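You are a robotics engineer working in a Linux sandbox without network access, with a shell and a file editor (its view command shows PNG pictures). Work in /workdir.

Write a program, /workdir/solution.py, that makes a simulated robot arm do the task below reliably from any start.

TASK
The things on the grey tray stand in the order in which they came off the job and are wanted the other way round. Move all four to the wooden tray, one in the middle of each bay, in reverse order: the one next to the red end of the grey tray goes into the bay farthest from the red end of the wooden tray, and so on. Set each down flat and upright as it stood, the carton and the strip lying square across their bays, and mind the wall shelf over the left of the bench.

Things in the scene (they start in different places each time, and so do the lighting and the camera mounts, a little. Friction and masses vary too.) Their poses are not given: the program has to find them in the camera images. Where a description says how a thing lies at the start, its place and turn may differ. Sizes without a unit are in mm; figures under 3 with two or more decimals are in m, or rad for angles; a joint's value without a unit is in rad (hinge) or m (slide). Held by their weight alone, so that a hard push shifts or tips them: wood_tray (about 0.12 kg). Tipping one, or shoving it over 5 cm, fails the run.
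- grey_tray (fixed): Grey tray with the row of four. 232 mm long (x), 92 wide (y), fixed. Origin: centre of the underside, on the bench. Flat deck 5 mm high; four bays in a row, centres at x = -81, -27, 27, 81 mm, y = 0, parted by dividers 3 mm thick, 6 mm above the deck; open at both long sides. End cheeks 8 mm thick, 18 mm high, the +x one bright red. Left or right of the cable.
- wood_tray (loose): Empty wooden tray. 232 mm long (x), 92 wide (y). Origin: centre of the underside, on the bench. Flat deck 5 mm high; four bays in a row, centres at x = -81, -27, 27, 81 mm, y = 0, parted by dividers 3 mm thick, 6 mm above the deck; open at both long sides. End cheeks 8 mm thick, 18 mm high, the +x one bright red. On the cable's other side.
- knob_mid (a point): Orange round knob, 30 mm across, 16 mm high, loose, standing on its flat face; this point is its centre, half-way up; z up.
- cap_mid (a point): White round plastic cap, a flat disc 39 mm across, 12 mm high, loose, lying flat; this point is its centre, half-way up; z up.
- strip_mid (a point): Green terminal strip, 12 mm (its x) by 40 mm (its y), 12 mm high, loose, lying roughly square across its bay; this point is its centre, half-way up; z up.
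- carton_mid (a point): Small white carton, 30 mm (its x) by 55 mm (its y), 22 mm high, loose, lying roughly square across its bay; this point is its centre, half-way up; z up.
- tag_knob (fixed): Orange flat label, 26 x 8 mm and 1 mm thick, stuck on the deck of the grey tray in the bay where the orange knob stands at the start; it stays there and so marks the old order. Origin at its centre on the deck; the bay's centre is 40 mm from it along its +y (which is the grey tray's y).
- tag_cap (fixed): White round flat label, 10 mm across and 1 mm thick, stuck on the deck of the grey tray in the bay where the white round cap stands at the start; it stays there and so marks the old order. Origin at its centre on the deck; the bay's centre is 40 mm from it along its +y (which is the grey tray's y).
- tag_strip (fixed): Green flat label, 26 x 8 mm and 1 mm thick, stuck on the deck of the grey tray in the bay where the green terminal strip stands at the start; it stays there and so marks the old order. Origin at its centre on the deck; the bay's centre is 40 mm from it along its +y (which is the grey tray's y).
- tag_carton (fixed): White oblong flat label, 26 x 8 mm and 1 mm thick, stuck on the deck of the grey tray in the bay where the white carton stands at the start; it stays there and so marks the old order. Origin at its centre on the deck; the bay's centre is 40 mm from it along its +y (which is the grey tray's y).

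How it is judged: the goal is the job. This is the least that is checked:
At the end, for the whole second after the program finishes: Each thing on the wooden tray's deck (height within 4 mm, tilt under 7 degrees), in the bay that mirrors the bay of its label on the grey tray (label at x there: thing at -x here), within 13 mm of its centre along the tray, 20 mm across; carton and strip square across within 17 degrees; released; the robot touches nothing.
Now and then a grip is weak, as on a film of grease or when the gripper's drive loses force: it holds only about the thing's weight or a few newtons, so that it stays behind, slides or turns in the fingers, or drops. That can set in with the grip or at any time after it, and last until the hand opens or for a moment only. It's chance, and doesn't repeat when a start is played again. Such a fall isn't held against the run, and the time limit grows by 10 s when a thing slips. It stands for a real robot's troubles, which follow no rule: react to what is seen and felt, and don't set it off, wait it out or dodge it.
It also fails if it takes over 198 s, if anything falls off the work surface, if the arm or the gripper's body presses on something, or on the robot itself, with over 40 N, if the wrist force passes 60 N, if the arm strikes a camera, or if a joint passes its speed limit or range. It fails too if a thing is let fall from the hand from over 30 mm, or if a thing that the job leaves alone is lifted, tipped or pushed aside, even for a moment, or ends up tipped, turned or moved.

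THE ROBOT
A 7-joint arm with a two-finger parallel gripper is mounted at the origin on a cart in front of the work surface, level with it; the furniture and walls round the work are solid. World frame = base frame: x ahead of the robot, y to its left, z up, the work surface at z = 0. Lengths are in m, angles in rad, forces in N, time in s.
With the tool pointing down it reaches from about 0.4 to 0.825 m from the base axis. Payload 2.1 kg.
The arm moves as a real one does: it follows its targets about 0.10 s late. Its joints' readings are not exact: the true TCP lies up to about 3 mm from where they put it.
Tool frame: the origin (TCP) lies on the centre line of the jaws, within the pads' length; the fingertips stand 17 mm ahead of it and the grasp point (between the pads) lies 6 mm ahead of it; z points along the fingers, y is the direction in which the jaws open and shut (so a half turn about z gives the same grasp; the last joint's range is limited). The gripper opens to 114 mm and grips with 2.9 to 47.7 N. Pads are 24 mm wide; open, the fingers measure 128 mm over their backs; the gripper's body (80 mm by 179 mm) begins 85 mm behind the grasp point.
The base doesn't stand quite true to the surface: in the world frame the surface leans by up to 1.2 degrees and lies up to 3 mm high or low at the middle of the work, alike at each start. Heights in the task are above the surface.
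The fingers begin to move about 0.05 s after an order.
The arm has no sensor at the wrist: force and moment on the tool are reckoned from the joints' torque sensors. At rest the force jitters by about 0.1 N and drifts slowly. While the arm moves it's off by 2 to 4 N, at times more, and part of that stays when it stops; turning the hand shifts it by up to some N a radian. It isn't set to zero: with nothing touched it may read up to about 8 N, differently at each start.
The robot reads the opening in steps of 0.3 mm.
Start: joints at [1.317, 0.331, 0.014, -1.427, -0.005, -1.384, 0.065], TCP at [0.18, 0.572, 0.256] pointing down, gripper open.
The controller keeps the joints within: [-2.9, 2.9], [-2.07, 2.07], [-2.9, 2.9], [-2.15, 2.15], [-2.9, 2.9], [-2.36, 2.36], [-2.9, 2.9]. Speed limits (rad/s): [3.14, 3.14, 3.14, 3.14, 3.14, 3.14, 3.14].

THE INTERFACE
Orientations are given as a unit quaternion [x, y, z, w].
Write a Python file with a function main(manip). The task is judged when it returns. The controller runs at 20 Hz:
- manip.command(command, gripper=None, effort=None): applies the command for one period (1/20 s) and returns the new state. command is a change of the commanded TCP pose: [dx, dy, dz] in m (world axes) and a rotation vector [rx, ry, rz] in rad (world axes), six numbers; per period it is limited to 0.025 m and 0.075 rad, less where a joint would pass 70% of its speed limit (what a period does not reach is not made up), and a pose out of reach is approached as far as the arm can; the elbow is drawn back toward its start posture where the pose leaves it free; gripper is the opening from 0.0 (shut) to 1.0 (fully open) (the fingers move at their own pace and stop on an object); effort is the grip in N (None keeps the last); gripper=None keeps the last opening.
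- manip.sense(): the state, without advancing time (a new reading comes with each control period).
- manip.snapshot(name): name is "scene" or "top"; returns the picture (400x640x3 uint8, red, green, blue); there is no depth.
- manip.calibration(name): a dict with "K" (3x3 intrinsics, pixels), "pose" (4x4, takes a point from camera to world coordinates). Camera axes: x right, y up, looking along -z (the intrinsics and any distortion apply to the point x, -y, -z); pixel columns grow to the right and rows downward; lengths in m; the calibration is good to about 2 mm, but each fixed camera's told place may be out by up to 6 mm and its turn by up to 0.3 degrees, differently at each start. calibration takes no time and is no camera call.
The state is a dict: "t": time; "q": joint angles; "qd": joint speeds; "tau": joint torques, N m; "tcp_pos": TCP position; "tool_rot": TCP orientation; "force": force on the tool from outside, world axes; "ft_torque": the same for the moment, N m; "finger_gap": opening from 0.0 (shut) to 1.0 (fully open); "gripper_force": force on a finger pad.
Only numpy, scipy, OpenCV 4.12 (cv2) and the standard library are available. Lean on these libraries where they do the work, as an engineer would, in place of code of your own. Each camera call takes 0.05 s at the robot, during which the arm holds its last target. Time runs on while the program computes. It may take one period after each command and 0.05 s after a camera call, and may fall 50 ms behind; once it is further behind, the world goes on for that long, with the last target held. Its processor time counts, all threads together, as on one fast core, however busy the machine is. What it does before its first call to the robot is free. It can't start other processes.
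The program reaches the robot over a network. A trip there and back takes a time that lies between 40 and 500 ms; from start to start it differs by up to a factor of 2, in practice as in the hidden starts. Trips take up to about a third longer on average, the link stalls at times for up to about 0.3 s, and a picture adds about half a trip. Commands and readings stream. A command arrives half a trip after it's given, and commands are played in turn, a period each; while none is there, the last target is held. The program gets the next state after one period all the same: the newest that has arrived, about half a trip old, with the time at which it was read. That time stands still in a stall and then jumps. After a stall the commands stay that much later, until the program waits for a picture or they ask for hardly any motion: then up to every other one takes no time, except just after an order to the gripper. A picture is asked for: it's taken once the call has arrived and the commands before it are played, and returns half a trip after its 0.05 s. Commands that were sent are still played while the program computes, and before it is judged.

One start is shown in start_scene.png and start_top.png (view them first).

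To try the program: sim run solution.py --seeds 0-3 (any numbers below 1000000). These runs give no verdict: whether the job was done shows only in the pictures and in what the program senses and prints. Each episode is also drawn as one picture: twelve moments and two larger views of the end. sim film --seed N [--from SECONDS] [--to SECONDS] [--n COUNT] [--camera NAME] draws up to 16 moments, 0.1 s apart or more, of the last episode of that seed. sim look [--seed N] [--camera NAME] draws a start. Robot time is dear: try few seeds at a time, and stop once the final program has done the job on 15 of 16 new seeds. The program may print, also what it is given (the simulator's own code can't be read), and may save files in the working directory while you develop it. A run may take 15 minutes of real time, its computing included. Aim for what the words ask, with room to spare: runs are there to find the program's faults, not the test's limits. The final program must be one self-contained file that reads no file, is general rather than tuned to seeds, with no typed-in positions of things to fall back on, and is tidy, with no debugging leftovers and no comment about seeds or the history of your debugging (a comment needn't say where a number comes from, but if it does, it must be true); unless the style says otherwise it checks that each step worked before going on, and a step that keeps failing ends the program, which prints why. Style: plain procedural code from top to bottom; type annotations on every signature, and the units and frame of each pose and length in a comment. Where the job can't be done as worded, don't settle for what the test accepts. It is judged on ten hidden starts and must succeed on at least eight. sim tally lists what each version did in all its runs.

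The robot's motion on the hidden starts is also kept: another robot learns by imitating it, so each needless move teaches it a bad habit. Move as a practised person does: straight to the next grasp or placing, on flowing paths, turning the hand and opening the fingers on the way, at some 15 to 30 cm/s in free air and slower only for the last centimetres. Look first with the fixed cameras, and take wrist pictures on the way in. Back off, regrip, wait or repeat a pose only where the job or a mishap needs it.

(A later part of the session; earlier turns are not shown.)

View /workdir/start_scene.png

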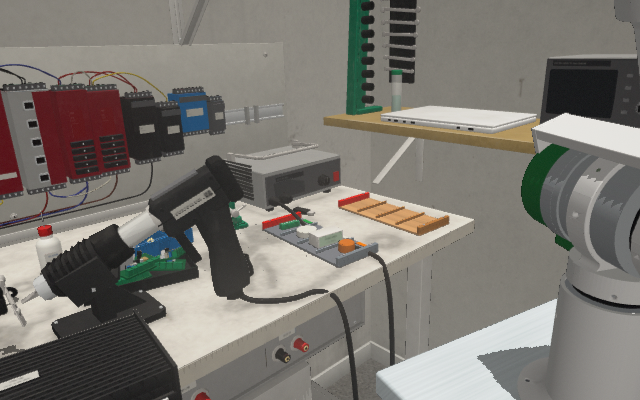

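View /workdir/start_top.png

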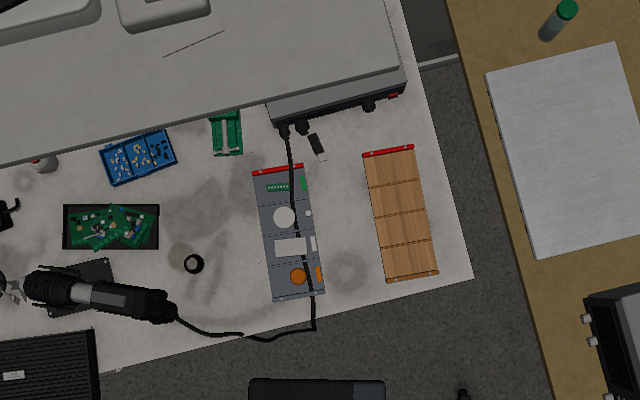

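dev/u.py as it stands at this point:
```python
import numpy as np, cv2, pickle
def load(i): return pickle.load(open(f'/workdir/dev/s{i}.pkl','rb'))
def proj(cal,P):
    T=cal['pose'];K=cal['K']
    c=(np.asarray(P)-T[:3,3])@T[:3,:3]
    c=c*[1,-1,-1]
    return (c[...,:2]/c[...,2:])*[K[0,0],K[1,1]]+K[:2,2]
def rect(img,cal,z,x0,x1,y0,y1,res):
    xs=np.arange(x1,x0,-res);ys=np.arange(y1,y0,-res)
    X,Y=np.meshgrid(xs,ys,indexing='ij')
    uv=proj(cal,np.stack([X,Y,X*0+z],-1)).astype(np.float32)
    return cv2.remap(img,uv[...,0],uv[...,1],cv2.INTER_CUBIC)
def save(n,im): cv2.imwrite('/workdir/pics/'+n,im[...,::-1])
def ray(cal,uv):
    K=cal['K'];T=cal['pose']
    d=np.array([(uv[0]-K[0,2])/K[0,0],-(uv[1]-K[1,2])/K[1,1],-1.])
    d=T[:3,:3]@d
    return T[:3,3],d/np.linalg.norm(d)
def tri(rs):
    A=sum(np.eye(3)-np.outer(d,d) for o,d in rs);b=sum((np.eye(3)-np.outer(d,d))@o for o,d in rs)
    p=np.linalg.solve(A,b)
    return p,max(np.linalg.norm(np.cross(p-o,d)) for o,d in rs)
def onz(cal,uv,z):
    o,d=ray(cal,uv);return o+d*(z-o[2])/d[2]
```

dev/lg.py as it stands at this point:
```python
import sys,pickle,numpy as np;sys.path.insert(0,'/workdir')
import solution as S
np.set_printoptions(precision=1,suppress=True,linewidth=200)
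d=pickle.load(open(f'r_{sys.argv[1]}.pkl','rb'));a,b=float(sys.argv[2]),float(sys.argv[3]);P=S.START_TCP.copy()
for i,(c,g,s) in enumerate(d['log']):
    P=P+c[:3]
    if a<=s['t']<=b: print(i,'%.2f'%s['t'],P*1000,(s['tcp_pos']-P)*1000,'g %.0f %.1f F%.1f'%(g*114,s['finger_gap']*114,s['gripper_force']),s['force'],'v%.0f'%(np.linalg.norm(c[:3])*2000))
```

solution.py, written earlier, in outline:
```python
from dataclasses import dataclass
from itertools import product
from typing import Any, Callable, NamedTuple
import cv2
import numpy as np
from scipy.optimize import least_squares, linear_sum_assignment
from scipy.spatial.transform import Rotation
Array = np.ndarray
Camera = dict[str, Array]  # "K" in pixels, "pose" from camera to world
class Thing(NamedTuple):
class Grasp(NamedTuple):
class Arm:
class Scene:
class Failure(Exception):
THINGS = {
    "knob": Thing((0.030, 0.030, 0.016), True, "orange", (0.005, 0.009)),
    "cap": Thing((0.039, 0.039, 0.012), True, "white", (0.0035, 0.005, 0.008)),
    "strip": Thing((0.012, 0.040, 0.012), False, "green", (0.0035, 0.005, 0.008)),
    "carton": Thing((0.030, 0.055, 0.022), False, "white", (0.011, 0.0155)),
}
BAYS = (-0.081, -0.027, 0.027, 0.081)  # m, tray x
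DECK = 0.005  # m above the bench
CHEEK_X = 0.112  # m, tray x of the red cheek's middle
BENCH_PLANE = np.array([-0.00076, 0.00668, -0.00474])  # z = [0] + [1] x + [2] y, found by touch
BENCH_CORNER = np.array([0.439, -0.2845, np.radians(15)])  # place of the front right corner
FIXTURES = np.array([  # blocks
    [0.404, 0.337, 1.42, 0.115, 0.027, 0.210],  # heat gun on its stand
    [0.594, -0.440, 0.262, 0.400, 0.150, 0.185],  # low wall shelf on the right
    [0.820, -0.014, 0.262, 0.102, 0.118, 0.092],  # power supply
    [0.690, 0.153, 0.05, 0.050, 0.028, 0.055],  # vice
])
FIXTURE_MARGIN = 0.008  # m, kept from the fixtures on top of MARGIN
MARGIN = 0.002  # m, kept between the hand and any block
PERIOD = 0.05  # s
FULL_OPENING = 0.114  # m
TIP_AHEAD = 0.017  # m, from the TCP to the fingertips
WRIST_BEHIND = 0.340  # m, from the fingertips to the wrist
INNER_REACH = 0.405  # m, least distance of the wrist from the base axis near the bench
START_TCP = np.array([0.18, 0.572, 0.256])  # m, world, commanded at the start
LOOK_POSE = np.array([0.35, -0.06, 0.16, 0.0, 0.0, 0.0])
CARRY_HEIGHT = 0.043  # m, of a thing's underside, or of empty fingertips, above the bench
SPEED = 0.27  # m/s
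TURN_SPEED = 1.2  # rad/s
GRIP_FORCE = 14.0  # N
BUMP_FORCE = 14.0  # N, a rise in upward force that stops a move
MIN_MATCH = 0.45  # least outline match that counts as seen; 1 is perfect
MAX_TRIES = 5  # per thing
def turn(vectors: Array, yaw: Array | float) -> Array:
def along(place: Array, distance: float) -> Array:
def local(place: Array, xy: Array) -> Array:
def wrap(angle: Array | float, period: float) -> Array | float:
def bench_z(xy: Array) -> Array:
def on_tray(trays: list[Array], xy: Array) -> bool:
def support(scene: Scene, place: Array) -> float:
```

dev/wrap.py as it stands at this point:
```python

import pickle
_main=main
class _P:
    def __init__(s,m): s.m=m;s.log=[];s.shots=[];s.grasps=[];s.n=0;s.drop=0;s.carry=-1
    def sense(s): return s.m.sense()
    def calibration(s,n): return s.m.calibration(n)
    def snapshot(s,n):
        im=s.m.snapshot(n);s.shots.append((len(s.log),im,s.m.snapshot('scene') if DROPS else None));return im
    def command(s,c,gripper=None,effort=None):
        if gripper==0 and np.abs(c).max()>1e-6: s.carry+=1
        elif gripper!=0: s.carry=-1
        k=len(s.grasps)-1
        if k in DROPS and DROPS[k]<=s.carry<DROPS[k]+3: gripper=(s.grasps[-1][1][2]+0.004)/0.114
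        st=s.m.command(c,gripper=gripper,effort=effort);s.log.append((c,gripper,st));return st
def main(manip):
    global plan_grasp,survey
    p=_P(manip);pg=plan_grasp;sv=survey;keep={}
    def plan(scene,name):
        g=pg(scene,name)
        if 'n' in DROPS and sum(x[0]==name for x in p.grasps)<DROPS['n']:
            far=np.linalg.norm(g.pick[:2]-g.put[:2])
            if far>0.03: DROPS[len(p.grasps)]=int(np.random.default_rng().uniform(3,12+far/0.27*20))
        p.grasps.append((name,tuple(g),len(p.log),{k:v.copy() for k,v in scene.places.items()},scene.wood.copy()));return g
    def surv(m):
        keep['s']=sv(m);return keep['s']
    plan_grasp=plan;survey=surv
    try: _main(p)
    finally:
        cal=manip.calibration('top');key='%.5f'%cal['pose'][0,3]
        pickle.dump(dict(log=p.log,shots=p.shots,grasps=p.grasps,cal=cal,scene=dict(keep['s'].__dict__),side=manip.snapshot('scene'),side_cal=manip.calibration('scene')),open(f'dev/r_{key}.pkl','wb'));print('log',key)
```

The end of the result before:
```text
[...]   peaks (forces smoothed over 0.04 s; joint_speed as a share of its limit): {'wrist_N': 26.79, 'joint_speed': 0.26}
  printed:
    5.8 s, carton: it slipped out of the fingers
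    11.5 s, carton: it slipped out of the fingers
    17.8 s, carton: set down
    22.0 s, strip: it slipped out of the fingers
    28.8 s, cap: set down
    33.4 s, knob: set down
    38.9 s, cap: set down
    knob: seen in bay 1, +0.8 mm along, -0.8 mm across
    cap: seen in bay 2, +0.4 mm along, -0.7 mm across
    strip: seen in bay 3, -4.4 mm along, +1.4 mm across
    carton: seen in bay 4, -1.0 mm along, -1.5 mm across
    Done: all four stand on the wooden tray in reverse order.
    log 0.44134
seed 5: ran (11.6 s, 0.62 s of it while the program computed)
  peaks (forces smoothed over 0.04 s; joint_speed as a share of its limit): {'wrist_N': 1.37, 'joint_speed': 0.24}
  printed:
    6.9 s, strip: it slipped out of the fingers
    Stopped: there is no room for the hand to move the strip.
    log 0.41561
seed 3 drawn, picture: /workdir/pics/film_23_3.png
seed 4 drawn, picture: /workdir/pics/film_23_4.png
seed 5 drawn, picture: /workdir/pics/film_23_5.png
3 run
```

```bash
cd /workdir/dev; cat > sh.py <<'E'
import sys,pickle,numpy as np,cv2;sys.path.insert(0,'/workdir')
import solution as S
from u import save
tiles=[]
for key in sys.argv[1:]:
  d=pickle.load(open(f'r_{key}.pkl','rb'));sc=S.Scene(**d['scene'])
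  for j,(n,im,side) in enumerate(d['shots'][1:]):
    g=[g for g in d['grasps'] if g[2]>=n];pl=g[0][3] if g else sc.places
    a=cv2.resize(im[110:330,200:460],None,fx=1.5,fy=1.5,interpolation=cv2.INTER_CUBIC)
    for k,p in pl.items():
        o=S.thing_outline(S.THINGS[k],S.support(sc,p))
        for uv in S.project(sc.camera,p[:2]+S.turn(o[:,:2],p[2]),o[:,2]): a[tuple(np.clip(((uv-[200,110]+.5)*1.5-.5).round().astype(int)[::-1],0,[329,389]))]=(0,0,255)
    cv2.putText(a,f"{key} #{j+1} t{d['log'][n-1][2]['t']:.0f}",(2,14),0,.5,(255,255,0))
    if side is not None: a=np.vstack([a,cv2.resize(side[185:300,235:430],None,fx=2,fy=2,interpolation=cv2.INTER_CUBIC)])
    tiles.append(a)
while len(tiles)%5: tiles.append(tiles[0]*0)
save('m.png',np.vstack([np.hstack(tiles[i:i+5]) for i in range(0,len(tiles),5)]))
E
python3 sh.py 0.44054 0.44134 0.41561
```

View /workdir/pics/m.png

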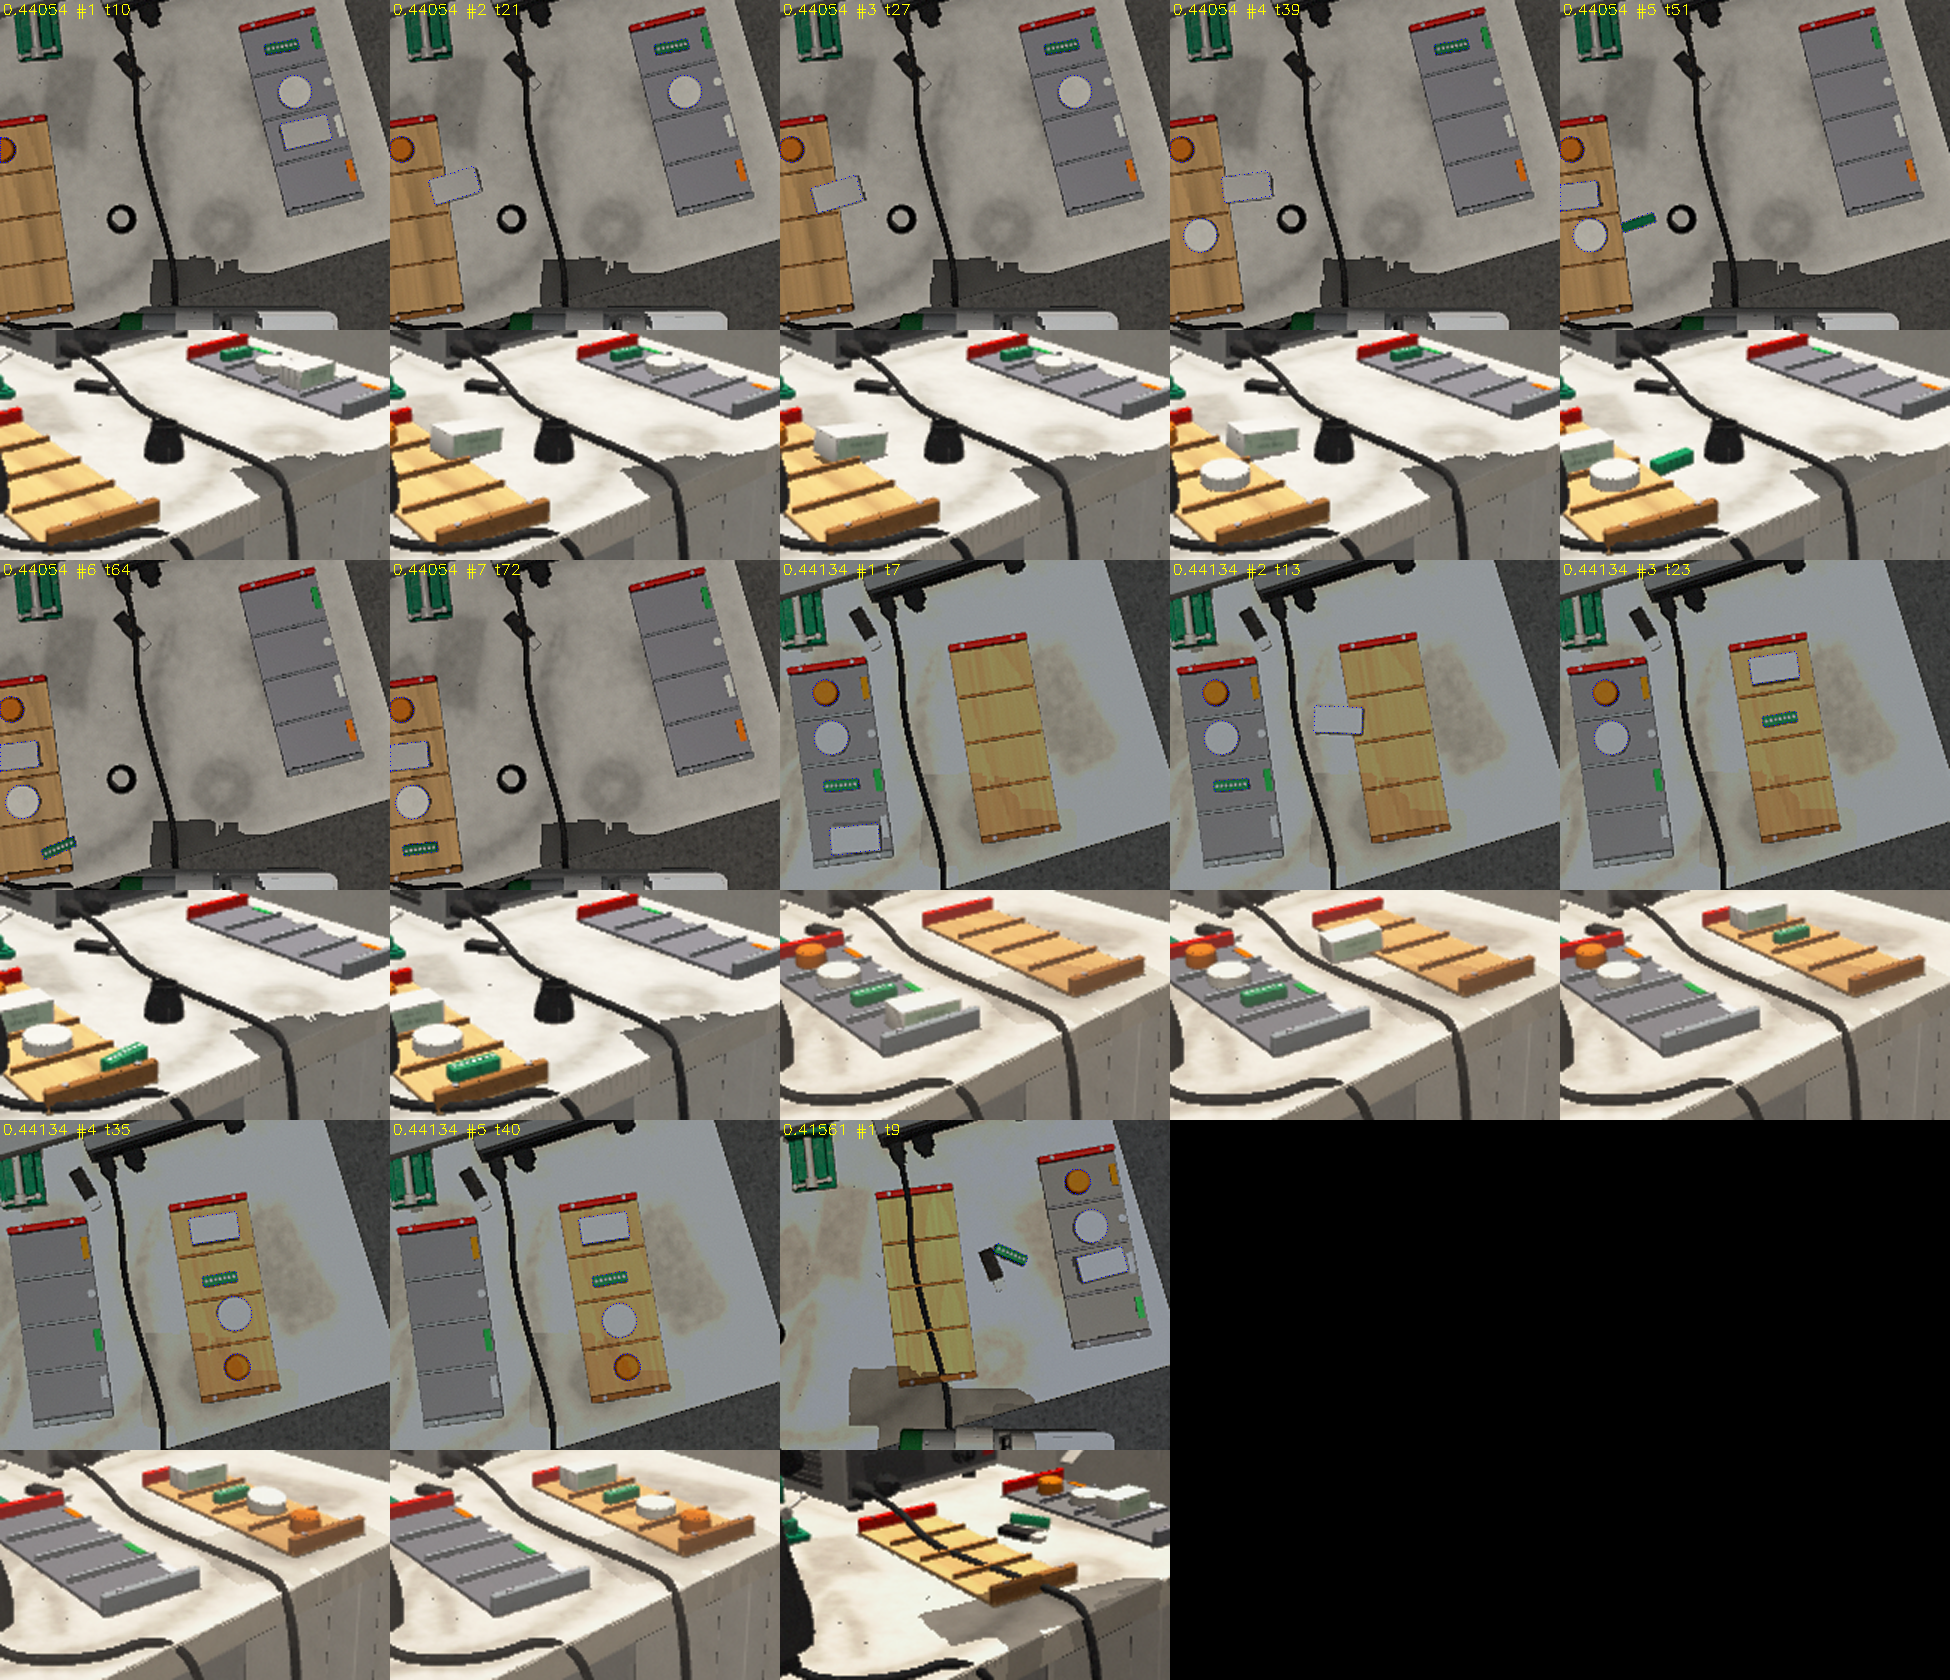

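```bash
cd /workdir/dev; cat > pk.py <<'E'
import sys,pickle,numpy as np;sys.path.insert(0,'/workdir')
import solution as S
np.set_printoptions(precision=3,suppress=True,linewidth=200)
for key in sys.argv[1:]:
  d=pickle.load(open(f'r_{key}.pkl','rb'));L=d['log'];F=np.array([l[2]['force'][2] for l in L]);F-=np.median(F)
  G=d['grasps']
  for g,e in zip(G,[g[2] for g in G[1:]]+[len(L)]):
    k=g[2]+F[g[2]:e].argmax();weak=[round(l[2]['t'],2) for l in L[g[2]:e] if l[1]==0 and .02<l[2]['gripper_force']<10]
    print(key,g[0],'t%.1f'%L[g[2]][2]['t'],g[1][0],g[1][1][3:],np.array(g[1][2:]),'Fmax %.0f at %.2f'%(F[k],L[k][2]['t']),weak if len(weak)>2 else '')
E
python3 pk.py 0.44054 0.44134; python3 lg.py 0.44054 29.6 32.6; cd ..; sim film --seed 3 --from 30.2 --to 38 --n 16
```

```text
0.44054 knob t1.0 [ 0.502 -0.171  0.013  0.236  0.     0.   ] [0.135 0.    0.   ] [0.03  0.046 0.005] Fmax 38 at 8.14 [7.58, 7.63, 8.28]
0.44054 knob t10.6 [0.542 0.195 0.012 0.236 0.    0.   ] [0.133 0.    0.   ] [0.03  0.046 0.005] Fmax 3 at 12.26 
0.44054 carton t14.7 [ 0.557 -0.159  0.02   0.211  0.     0.   ] [0.133 0.    0.   ] [0.055 0.071 0.011] Fmax 7 at 17.68 
0.44054 carton t22.6 [0.498 0.123 0.013 0.299 0.    0.   ] [0.137 0.    0.   ] [0.055 0.071 0.011] Fmax 2 at 25.67 [24.71, 24.96, 25.01, 25.06, 25.11, 25.16, 25.21, 25.27, 25.3, 25.34, 25.38]
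0.44054 carton t28.4 [0.489 0.132 0.013 0.274 0.    0.   ] [0.137 0.    0.   ] [0.055 0.063 0.011] Fmax 8 at 30.13 [30.13, 30.2, 30.23, 30.28, 30.32, 30.39, 30.55]
0.44054 cap t32.3 [ 0.605 -0.148  0.012  0.236  0.1    0.   ] [-0.177  0.1    0.   ] [0.039 0.055 0.004] Fmax 36 at 37.60 
0.44054 carton t40.4 [0.497 0.109 0.013 0.137 0.    0.   ] [0.137 0.    0.   ] [0.055 0.071 0.011] Fmax 2 at 41.91 
0.44054 strip t44.4 [ 0.659 -0.134  0.013  1.745  0.     0.   ] [1.708 0.    0.   ] [0.012 0.028 0.004] Fmax 4 at 49.39 
0.44054 cap t52.8 [ 0.442  0.164  0.01  -0.078  0.1    0.   ] [-0.184  0.1    0.   ] [0.039 0.047 0.004] Fmax 7 at 55.47 
0.44054 strip t56.8 [0.456 0.108 0.005 1.895 0.    0.   ] [1.701 0.    0.   ] [0.012 0.028 0.004] Fmax 3 at 60.96 [61.66, 62.34, 62.4, 62.6]
0.44054 strip t65.3 [0.38  0.131 0.01  1.97  0.    0.   ] [1.7 0.  0. ] [0.012 0.02  0.004] Fmax 4 at 68.61 
0.44134 carton t0.8 [0.436 0.097 0.018 0.081 0.    0.   ] [0.145 0.    0.   ] [0.055 0.071 0.011] Fmax 2 at 2.81 
0.44134 carton t7.8 [0.425 0.093 0.018 0.106 0.    0.   ] [0.145 0.    0.   ] [0.055 0.071 0.011] Fmax 3 at 10.03 
0.44134 carton t14.0 [ 0.557 -0.016  0.014 -0.062  0.     0.   ] [0.143 0.    0.   ] [0.055 0.071 0.011] Fmax 7 at 16.40 
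0.44134 strip t17.9 [0.487 0.108 0.01  0.056 0.    0.   ] [0.143 0.    0.   ] [0.04  0.056 0.004] Fmax 28 at 22.29 [21.71, 21.76, 22.36]
0.44134 cap t24.3 [0.541 0.118 0.011 0.119 0.    0.   ] [0.143 0.    0.   ] [0.039 0.055 0.004] Fmax 27 at 28.57 
0.44134 knob t28.8 [0.593 0.124 0.013 0.119 0.    0.   ] [0.143 0.    0.   ] [0.03  0.046 0.005] Fmax 23 at 33.23 
0.44134 cap t35.4 [ 0.517 -0.09   0.012  0.119  0.     0.   ] [0.143 0.    0.   ] [0.039 0.055 0.004] Fmax 4 at 37.90 
506 29.60 [488.6 131.9  41.8] [-39.6 -51.6  81.3] g 63 62.9 F0.0 [ 1.4 -2.6  0.8] v10
507 29.66 [488.7 132.   38.7] [-30.8 -38.4  70.3] g 63 62.9 F0.0 [ 1.5 -2.1  1.1] v6
508 29.68 [488.7 132.   36.9] [-27.  -33.2  66.2] g 63 62.9 F0.0 [ 1.8 -2.9  1.7] v4
509 29.74 [488.7 132.   35.5] [-18.5 -21.4  53.5] g 63 62.9 F0.0 [ 0.9 -1.   1.3] v3
510 29.80 [488.7 132.   34. ] [-11.5 -10.7  41.2] g 63 62.9 F0.0 [ 1.8 -1.9  1.4] v3
511 29.86 [488.7 132.   32.4] [-6.3 -2.6 30.1] g 63 62.9 F0.0 [ 2.8 -1.2  0.4] v3
512 29.91 [488.7 132.   31.1] [-3.8  1.7 22.6] g 63 62.9 F0.0 [ 2.5 -3.4  2.2] v3
513 29.96 [488.7 132.   30.3] [-1.9  4.1 16.5] g 63 62.9 F0.0 [ 1.2 -1.3  0.8] v2
514 29.98 [488.7 132.   29.9] [-1.4  4.7 14.2] g 63 62.9 F0.0 [ 1.9 -0.7  0.8] v1
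515 30.02 [488.7 132.   29.9] [-0.2  5.  11.7] g 63 62.9 F0.0 [ 2.6 -1.4  2.3] v0
516 30.09 [488.7 132.   29.9] [1.3 2.8 9.2] g 63 62.9 F2.0 [ 1.5 -3.6  5.7] v0
517 30.13 [488.7 132.   29.9] [1.8 1.3 8.5] g 0 62.9 F3.5 [ 0.4 -2.7  8.6] v0
518 30.20 [488.7 132.   29.9] [ 3.  -2.5  6.8] g 0 62.9 F1.7 [ 1.3 -2.3  3.6] v0
519 30.23 [488.7 132.   29.9] [ 3.3 -3.6  5.9] g 0 62.9 F2.6 [ 2.3 -3.9  5.6] v0
520 30.28 [488.7 132.   29.9] [ 2.9 -1.9  3.7] g 0 62.9 F0.6 [ 2.5 -3.5  1.2] v0
521 30.32 [488.7 132.   29.9] [1.9 0.9 1.8] g 0 62.9 F0.3 [ 3.2 -4.6 -0.1] v0
522 30.39 [488.7 132.   29.9] [ 0.6  5.5 -0. ] g 0 62.9 F0.2 [ 2.2 -2.9 -0. ] v0
523 30.43 [488.7 132.   29.9] [ 0.4  5.2 -0.4] g 0 62.9 F0.0 [ 3.2 -2.8  0.2] v0
524 30.49 [488.7 132.   29.9] [ 0.3  3.7 -0.7] g 0 62.6 F0.0 [ 1.4 -2.1 -1. ] v0
525 30.55 [488.7 132.   29.9] [ 0.6  2.6 -0.7] g 0 57.4 F0.1 [ 0.9 -2.1 -1.2] v0
526 30.61 [488.7 132.   29.9] [ 0.5  2.7 -0.6] g 0 52.6 F14.0 [ 1.1 -1.7 -0.7] v0
527 30.63 [488.7 132.   29.9] [ 0.5  2.7 -0.6] g 0 52.3 F14.0 [ 1.  -1.  -0.4] v0
528 30.69 [488.7 132.   29.9] [ 0.5  2.6 -0.6] g 0 52.3 F14.0 [ 1.1 -1.1 -0.1] v0
529 30.76 [488.7 132.   31.3] [ 0.3  2.3 -2.1] g 0 52.3 F14.0 [ 1.1 -0.6  0.2] v3
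530 30.81 [488.7 132.2  36.3] [ 0.3  1.9 -7.1] g 0 52.3 F14.0 [ 1.1 -0.3  0.2] v10
531 30.83 [488.7 134.7  45. ] [  0.2  -0.8 -15.8] g 0 52.3 F14.0 [ 1.  -0.3  1. ] v18
532 30.88 [488.7 141.   55.4] [  0.2  -7.3 -26.2] g 0 52.3 F14.0 [ 1.3 -0.5  1.3] v24
533 30.94 [488.7 150.5  64.7] [  0.2 -17.  -35.5] g 0 52.3 F14.0 [ 1.3 -0.3  1.6] v27
534 30.99 [488.6 161.2  70.6] [  0.2 -27.8 -41.4] g 0 52.3 F14.0 [ 1.1 -0.   1.6] v24
535 31.05 [488.6 170.4  70. ] [  0.2 -37.  -40.8] g 0 52.3 F14.0 [ 1.6 -0.2  1.3] v18
536 31.10 [488.6 176.2  63. ] [ -0.  -42.9 -33.8] g 0 52.3 F14.0 [ 2.2 -0.3  0.8] v18
537 31.14 [488.6 178.4  53.5] [ -1.  -45.6 -24.2] g 0 52.3 F14.0 [ 3.4 -0.6 -0.9] v19
538 31.20 [488.6 178.5  45.6] [ -3.6 -47.1 -13.3] g 0 52.3 F14.0 [ 1.5 -0.5 -1. ] v16
539 31.25 [488.6 178.5  41.4] [ -5.2 -48.4  -2.3] g 0 52.3 F14.0 [ 1.3 -2.3 -3.4] v8
540 31.31 [488.6 178.5  39.9] [ -4.6 -45.4  10.3] g 0 52.3 F14.0 [ 1.8 -3.2 -1. ] v3
541 31.36 [488.6 178.5  38.3] [ -2.9 -38.5  21. ] g 0 52.3 F14.0 [ 1.9 -4.6 -3.5] v3
542 31.41 [488.6 178.5  36.8] [ -1.8 -26.7  28.2] g 0 52.3 F14.0 [ 0.1 -2.1  1.4] v3
543 31.45 [488.6 178.5  35.6] [ -0.8 -15.5  30.4] g 0 52.3 F14.0 [ 1.5 -0.4  1.5] v2
544 31.50 [488.6 178.5  34.9] [-0.7 -5.2 27.8] g 0 52.3 F14.0 [1.3 0.3 1.7] v1
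545 31.55 [488.6 178.5  34.7] [-0.1 -2.8 21.5] g 0 52.3 F14.0 [ 1.1 -1.3  0.6] v1
546 31.60 [488.6 178.5  34.7] [ 0.8 -1.9 14.7] g 0 52.3 F14.0 [ 1.1 -2.2  1.2] v0
547 31.66 [488.6 178.5  34.7] [ 0.2 -1.9  8.7] g 0 52.3 F14.0 [ 1.1 -2.7 -0.2] v0
548 31.71 [488.6 178.5  34.7] [ 0.4 -2.   6. ] g 0 52.3 F14.0 [ 1.4 -2.1  1. ] v0
549 31.75 [488.6 178.5  34.7] [ 0.9 -2.1  4.4] g 0 52.3 F14.0 [ 1.9 -2.5  1.3] v0
550 31.79 [488.6 178.5  34.7] [ 1.1 -2.4  3.1] g 63 52.3 F14.0 [ 1.3 -3.1  1.3] v0
551 31.86 [488.6 178.5  34.7] [ 0.8 -1.6  1.4] g 63 52.3 F14.0 [ 1.5 -3.1  1.1] v0
552 31.89 [488.6 178.5  34.7] [ 0.7 -1.2  0.7] g 63 52.3 F14.0 [ 2.3 -2.9  0.7] v0
553 31.94 [488.6 178.5  34.7] [ 0.6 -0.9  0.2] g 63 52.3 F14.0 [ 2.7 -2.2 -0.4] v0
554 31.99 [488.6 178.5  34.7] [ 0.6 -0.7 -0. ] g 63 52.3 F14.0 [ 2.9 -1.6 -0. ] v0
555 32.06 [488.6 178.5  34.7] [ 0.5 -0.4 -0.2] g 63 52.3 F14.0 [ 2.7 -1.1 -0.2] v0
556 32.09 [488.6 178.5  34.7] [ 0.4 -0.2 -0.2] g 63 52.3 F14.0 [ 2.3 -1.5 -0.3] v0
557 32.13 [488.6 178.5  34.7] [ 0.4 -0.1 -0.2] g 63 52.6 F5.8 [ 2.6 -2.1  0.2] v0
558 32.20 [488.6 178.5  34.7] [ 0.3  0.2 -0.2] g 63 57.7 F0.0 [ 2.5 -1.1 -0.4] v0
559 32.24 [488.6 178.5  34.7] [ 0.2  0.3 -0.3] g 63 60.9 F0.0 [ 2.3 -1.9 -0.4] v0
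560 32.30 [488.6 178.5  36.8] [ 0.2  0.5 -2.4] g 63 62.3 F0.0 [ 1.3 -1.7 -0.5] v4
561 32.33 [488.6 178.4  43.2] [ 0.2  0.6 -8.9] g 63 62.6 F0.0 [ 1.4 -2.  -0.7] v13
562 32.37 [488.9 177.5  52.4] [ -0.2   1.6 -18.1] g 63 62.9 F0.0 [ 1.1 -2.4 -0.5] v18
563 32.42 [489.9 174.9  60.2] [ -1.3   4.3 -25.9] g 55 62.9 F0.0 [ 1.3 -2.1  0.1] v17
564 32.48 [491.6 170.   63.7] [ -3.1   9.2 -29.5] g 55 62.9 F0.0 [ 1.1 -2.4 -0.1] v13
565 32.53 [494.3 162.6  64. ] [ -5.8  16.7 -29.8] g 55 62.9 F0.0 [ 0.7 -2.7 -0.2] v16
566 32.57 [497.8 153.   64. ] [ -9.3  26.4 -29.8] g 55 62.9 F0.1 [ 0.7 -2.7 -0.2] v21
picture: /workdir/pics/part_1_3.png
```

View /workdir/pics/part_1_3.png

```bash
cd /workdir/dev; cat > osc.py <<'E'
import sys,pickle,numpy as np;sys.path.insert(0,'/workdir')
import solution as S
np.set_printoptions(precision=1,suppress=True,linewidth=250)
for key in sys.argv[1:]:
  d=pickle.load(open(f'r_{key}.pkl','rb'));L=d['log'];P=S.START_TCP+np.cumsum([l[0][:3] for l in L],0);X=np.array([l[2]['tcp_pos'] for l in L]);g=np.array([l[1] for l in L])
  for i in range(1,len(L)-6):
    if (g[i]==0)!=(g[i-1]==0) and np.abs(L[i][0]).max()<1e-6:
        E=(X[i-12:i+6]-P[i])*1000;k=(E[:,2]<16)
        print(key,'%.1f'%L[i][2]['t'],'close' if g[i]==0 else 'open ',np.abs(E[k,:2]).max(0),E[k,1][:12])
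E
python3 osc.py 0.44054 0.44134 0.43914
```

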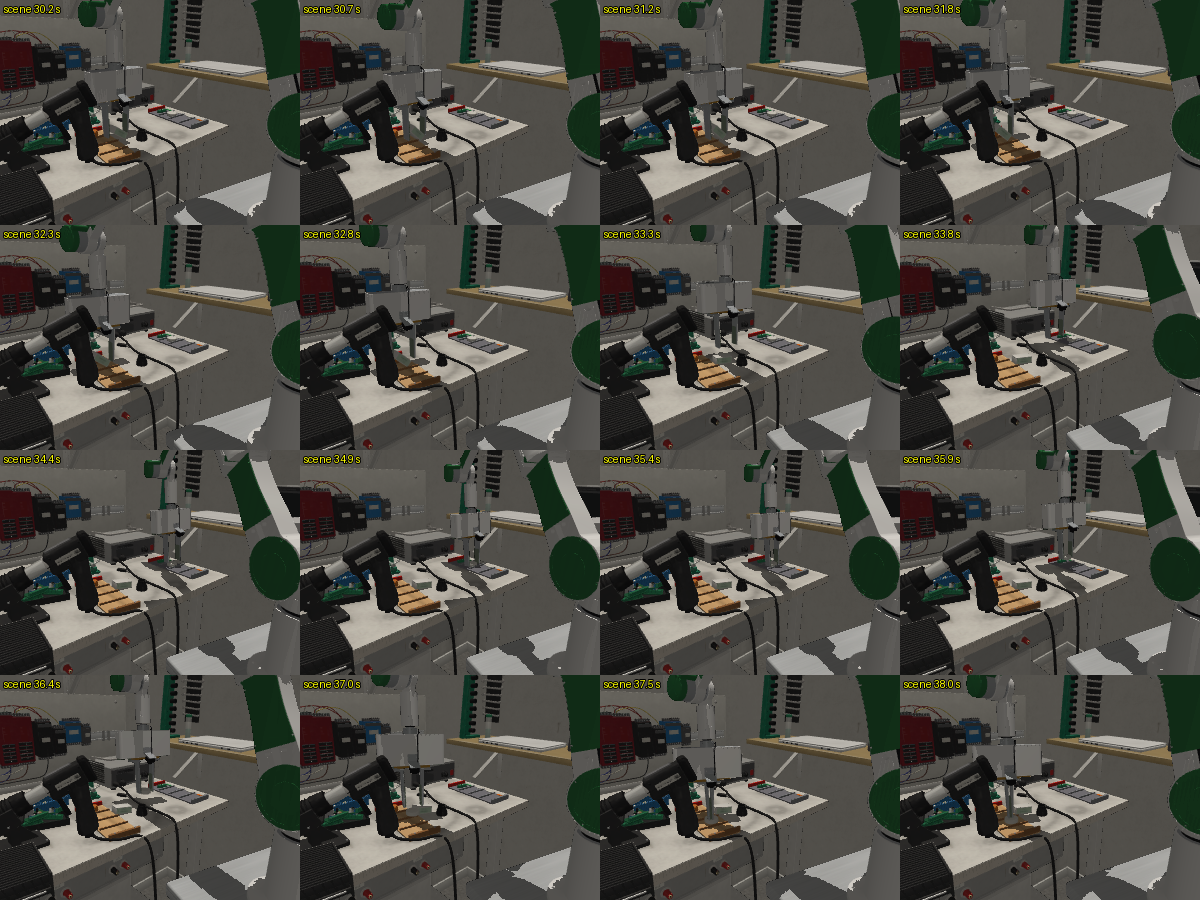

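```text
0.44054 4.8 close [4.9 1. ] [-0.  -1.  -0.7 -0.5 -0.4 -0.1  0.1  0.4  0.4]
0.44054 12.6 close [2.4 5.9] [5.9 5.9 5.5 5.4 4.8 3.7 3.1 2.4 2.1]
0.44054 14.1 open  [ 5.3 10.4] [10.4  9.6  8.5  6.9  0.1 -0.  -0.1 -0.1 -0.1  0.   0.2  0.3]
0.44054 16.9 close [1.4 0.8] [-0.4  0.4  0.7  0.8  0.8  0.8  0.8]
0.44054 24.2 close [2.3 5.7] [5.3 5.7 5.5 4.9 4.1 3.2 2.6 1.8 1.4 1. ]
0.44054 30.1 close [3.3 5.5] [ 4.7  5.   2.8  1.3 -2.5 -3.6 -1.9  0.9  5.5]
0.44054 31.8 open  [ 5.2 48.4] [-47.1 -48.4 -45.4  -1.9  -1.9  -2.   -2.1  -2.4  -1.6  -1.2  -0.9  -0.7]
0.44054 34.5 close [1.5 1.1] [-0.2  0.3  1.1  1.1  1.1  1.   0.9  0.9]
0.44054 42.0 close [2.3 5.9] [5.9 5.9 5.4 5.1 4.2 3.5 2.8 2.3 1.8]
0.44054 43.8 open  [1.3 2.2] [-0.4 -0.8 -1.2 -1.7 -2.2 -1.7 -1.  -0.7 -0.5  0.1]
0.44054 46.6 close [1.8 4.5] [-0.6  1.7  3.6  4.5  3.3  2.   0.8]
0.44054 54.7 close [2.7 4.9] [4.7 4.9 4.7 3.8 3.  2.1 1.2 0.1 0.1]
0.44054 56.2 open  [7.3 8.6] [-8.  -8.  -8.6 -7.9 -0.5 -0.6 -0.2 -0.   0.1  0.2  0.3  0.4]
0.44054 60.2 close [0.9 1.4] [-1.1 -1.4 -1.3 -1.  -0.7 -0.4 -0.1]
0.44054 67.8 close [1.9 6. ] [6.  5.1 4.  3.1 2.2 0.9 0.5 0.4]
0.44054 69.5 open  [1.2 0.9] [ 0.9  0.8  0.6  0.5  0.2 -0.1  0.1  0.1  0.1  0.1]
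0.44134 4.0 close [1.8 2.1] [-2.1 -1.6 -0.8 -0.3 -0.3 -0.3 -0.3 -0.3  0.4  0.4  0.4]
0.44134 9.3 close [1.  6.1] [6.1 6.  5.7 5.1 4.5 3.7 2.8 2.2 0.7 0.5 0.4]
0.44134 15.6 close [2.4 4.5] [4.5 3.7 3.  2.4 2.  1.6 1.2 1.  0.8 0.7 0.5]
0.44134 17.4 open  [0.6 0.9] [0.1 0.3 0.8 0.9 0.9 0.9 0.8 0.8 0.7 0.6 0.6]
0.44134 19.6 close [1.4 2. ] [ 2.   1.9  1.5  1.1  0.3 -0.4 -0.4 -0.2]
0.44134 26.1 close [2.5 6.7] [5.9 6.7 6.5 5.3 4.2 3.3 1.3 0.1 0.1 0.1 0.2 0.2]
0.44134 28.4 open  [1.  1.5] [ 0.1 -0.2 -0.3  0.6  0.9  0.9  0.8  0.9  0.8  0.8  0.8  1.5]
0.44134 30.6 close [1.5 1.4] [ 1.4  1.1  0.8  0.1 -0.7 -1.4 -1.2 -0.8 -0.4 -0.3]
0.44134 33.1 open  [2.2 0.9] [-0.3  0.6  0.9  0.6  0.4  0.4  0.4  0.4  0.4  0.4  0.4  0.3]
0.44134 36.9 close [2.6 4.4] [4.4 4.2 3.1 2.4 1.8 1.3 1.1 0.9 0.8 0.8 0.7 0.7]
0.44134 38.5 open  [8.7 6.3] [-6.3 -6.3 -6.2 -6.2 -5.2  0.6  0.5 -0.1 -0.2 -0.1  0.1  0.2]
0.43914 4.1 close [0.7 2.9] [-2.9 -2.2 -1.4 -0.9 -0.6 -0.3 -0.1]
0.43914 6.9 open  [1.3 2. ] [ 2.   1.7  1.2  0.  -0.6 -0.3 -0.1 -0.   0. ]
0.43914 9.3 close [2.4 0.9] [0.1 0.6 0.8 0.9 0.8 0.8]
0.43914 12.0 open  [1.3 1.1] [ 1.1  0.4 -0.2  0.   0.2  0.2  0.2  0.3]
0.43914 15.0 close [2.7 3.9] [ 1.7  3.3  3.9  3.3  2.4  1.5 -0.1]
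0.43914 17.8 open  [1.2 2.8] [ 2.8  1.9  0.8 -0.2 -0.1 -0.   0.2  0.4]
0.43914 20.4 close [2.8 1.2] [0.3 1.  1.2 1.1 1.  0.8 0.7]
0.43914 23.2 open  [1.1 2.6] [2.6 2.3 2.  1.7 1.3 0.8 0.7 0.6]
```

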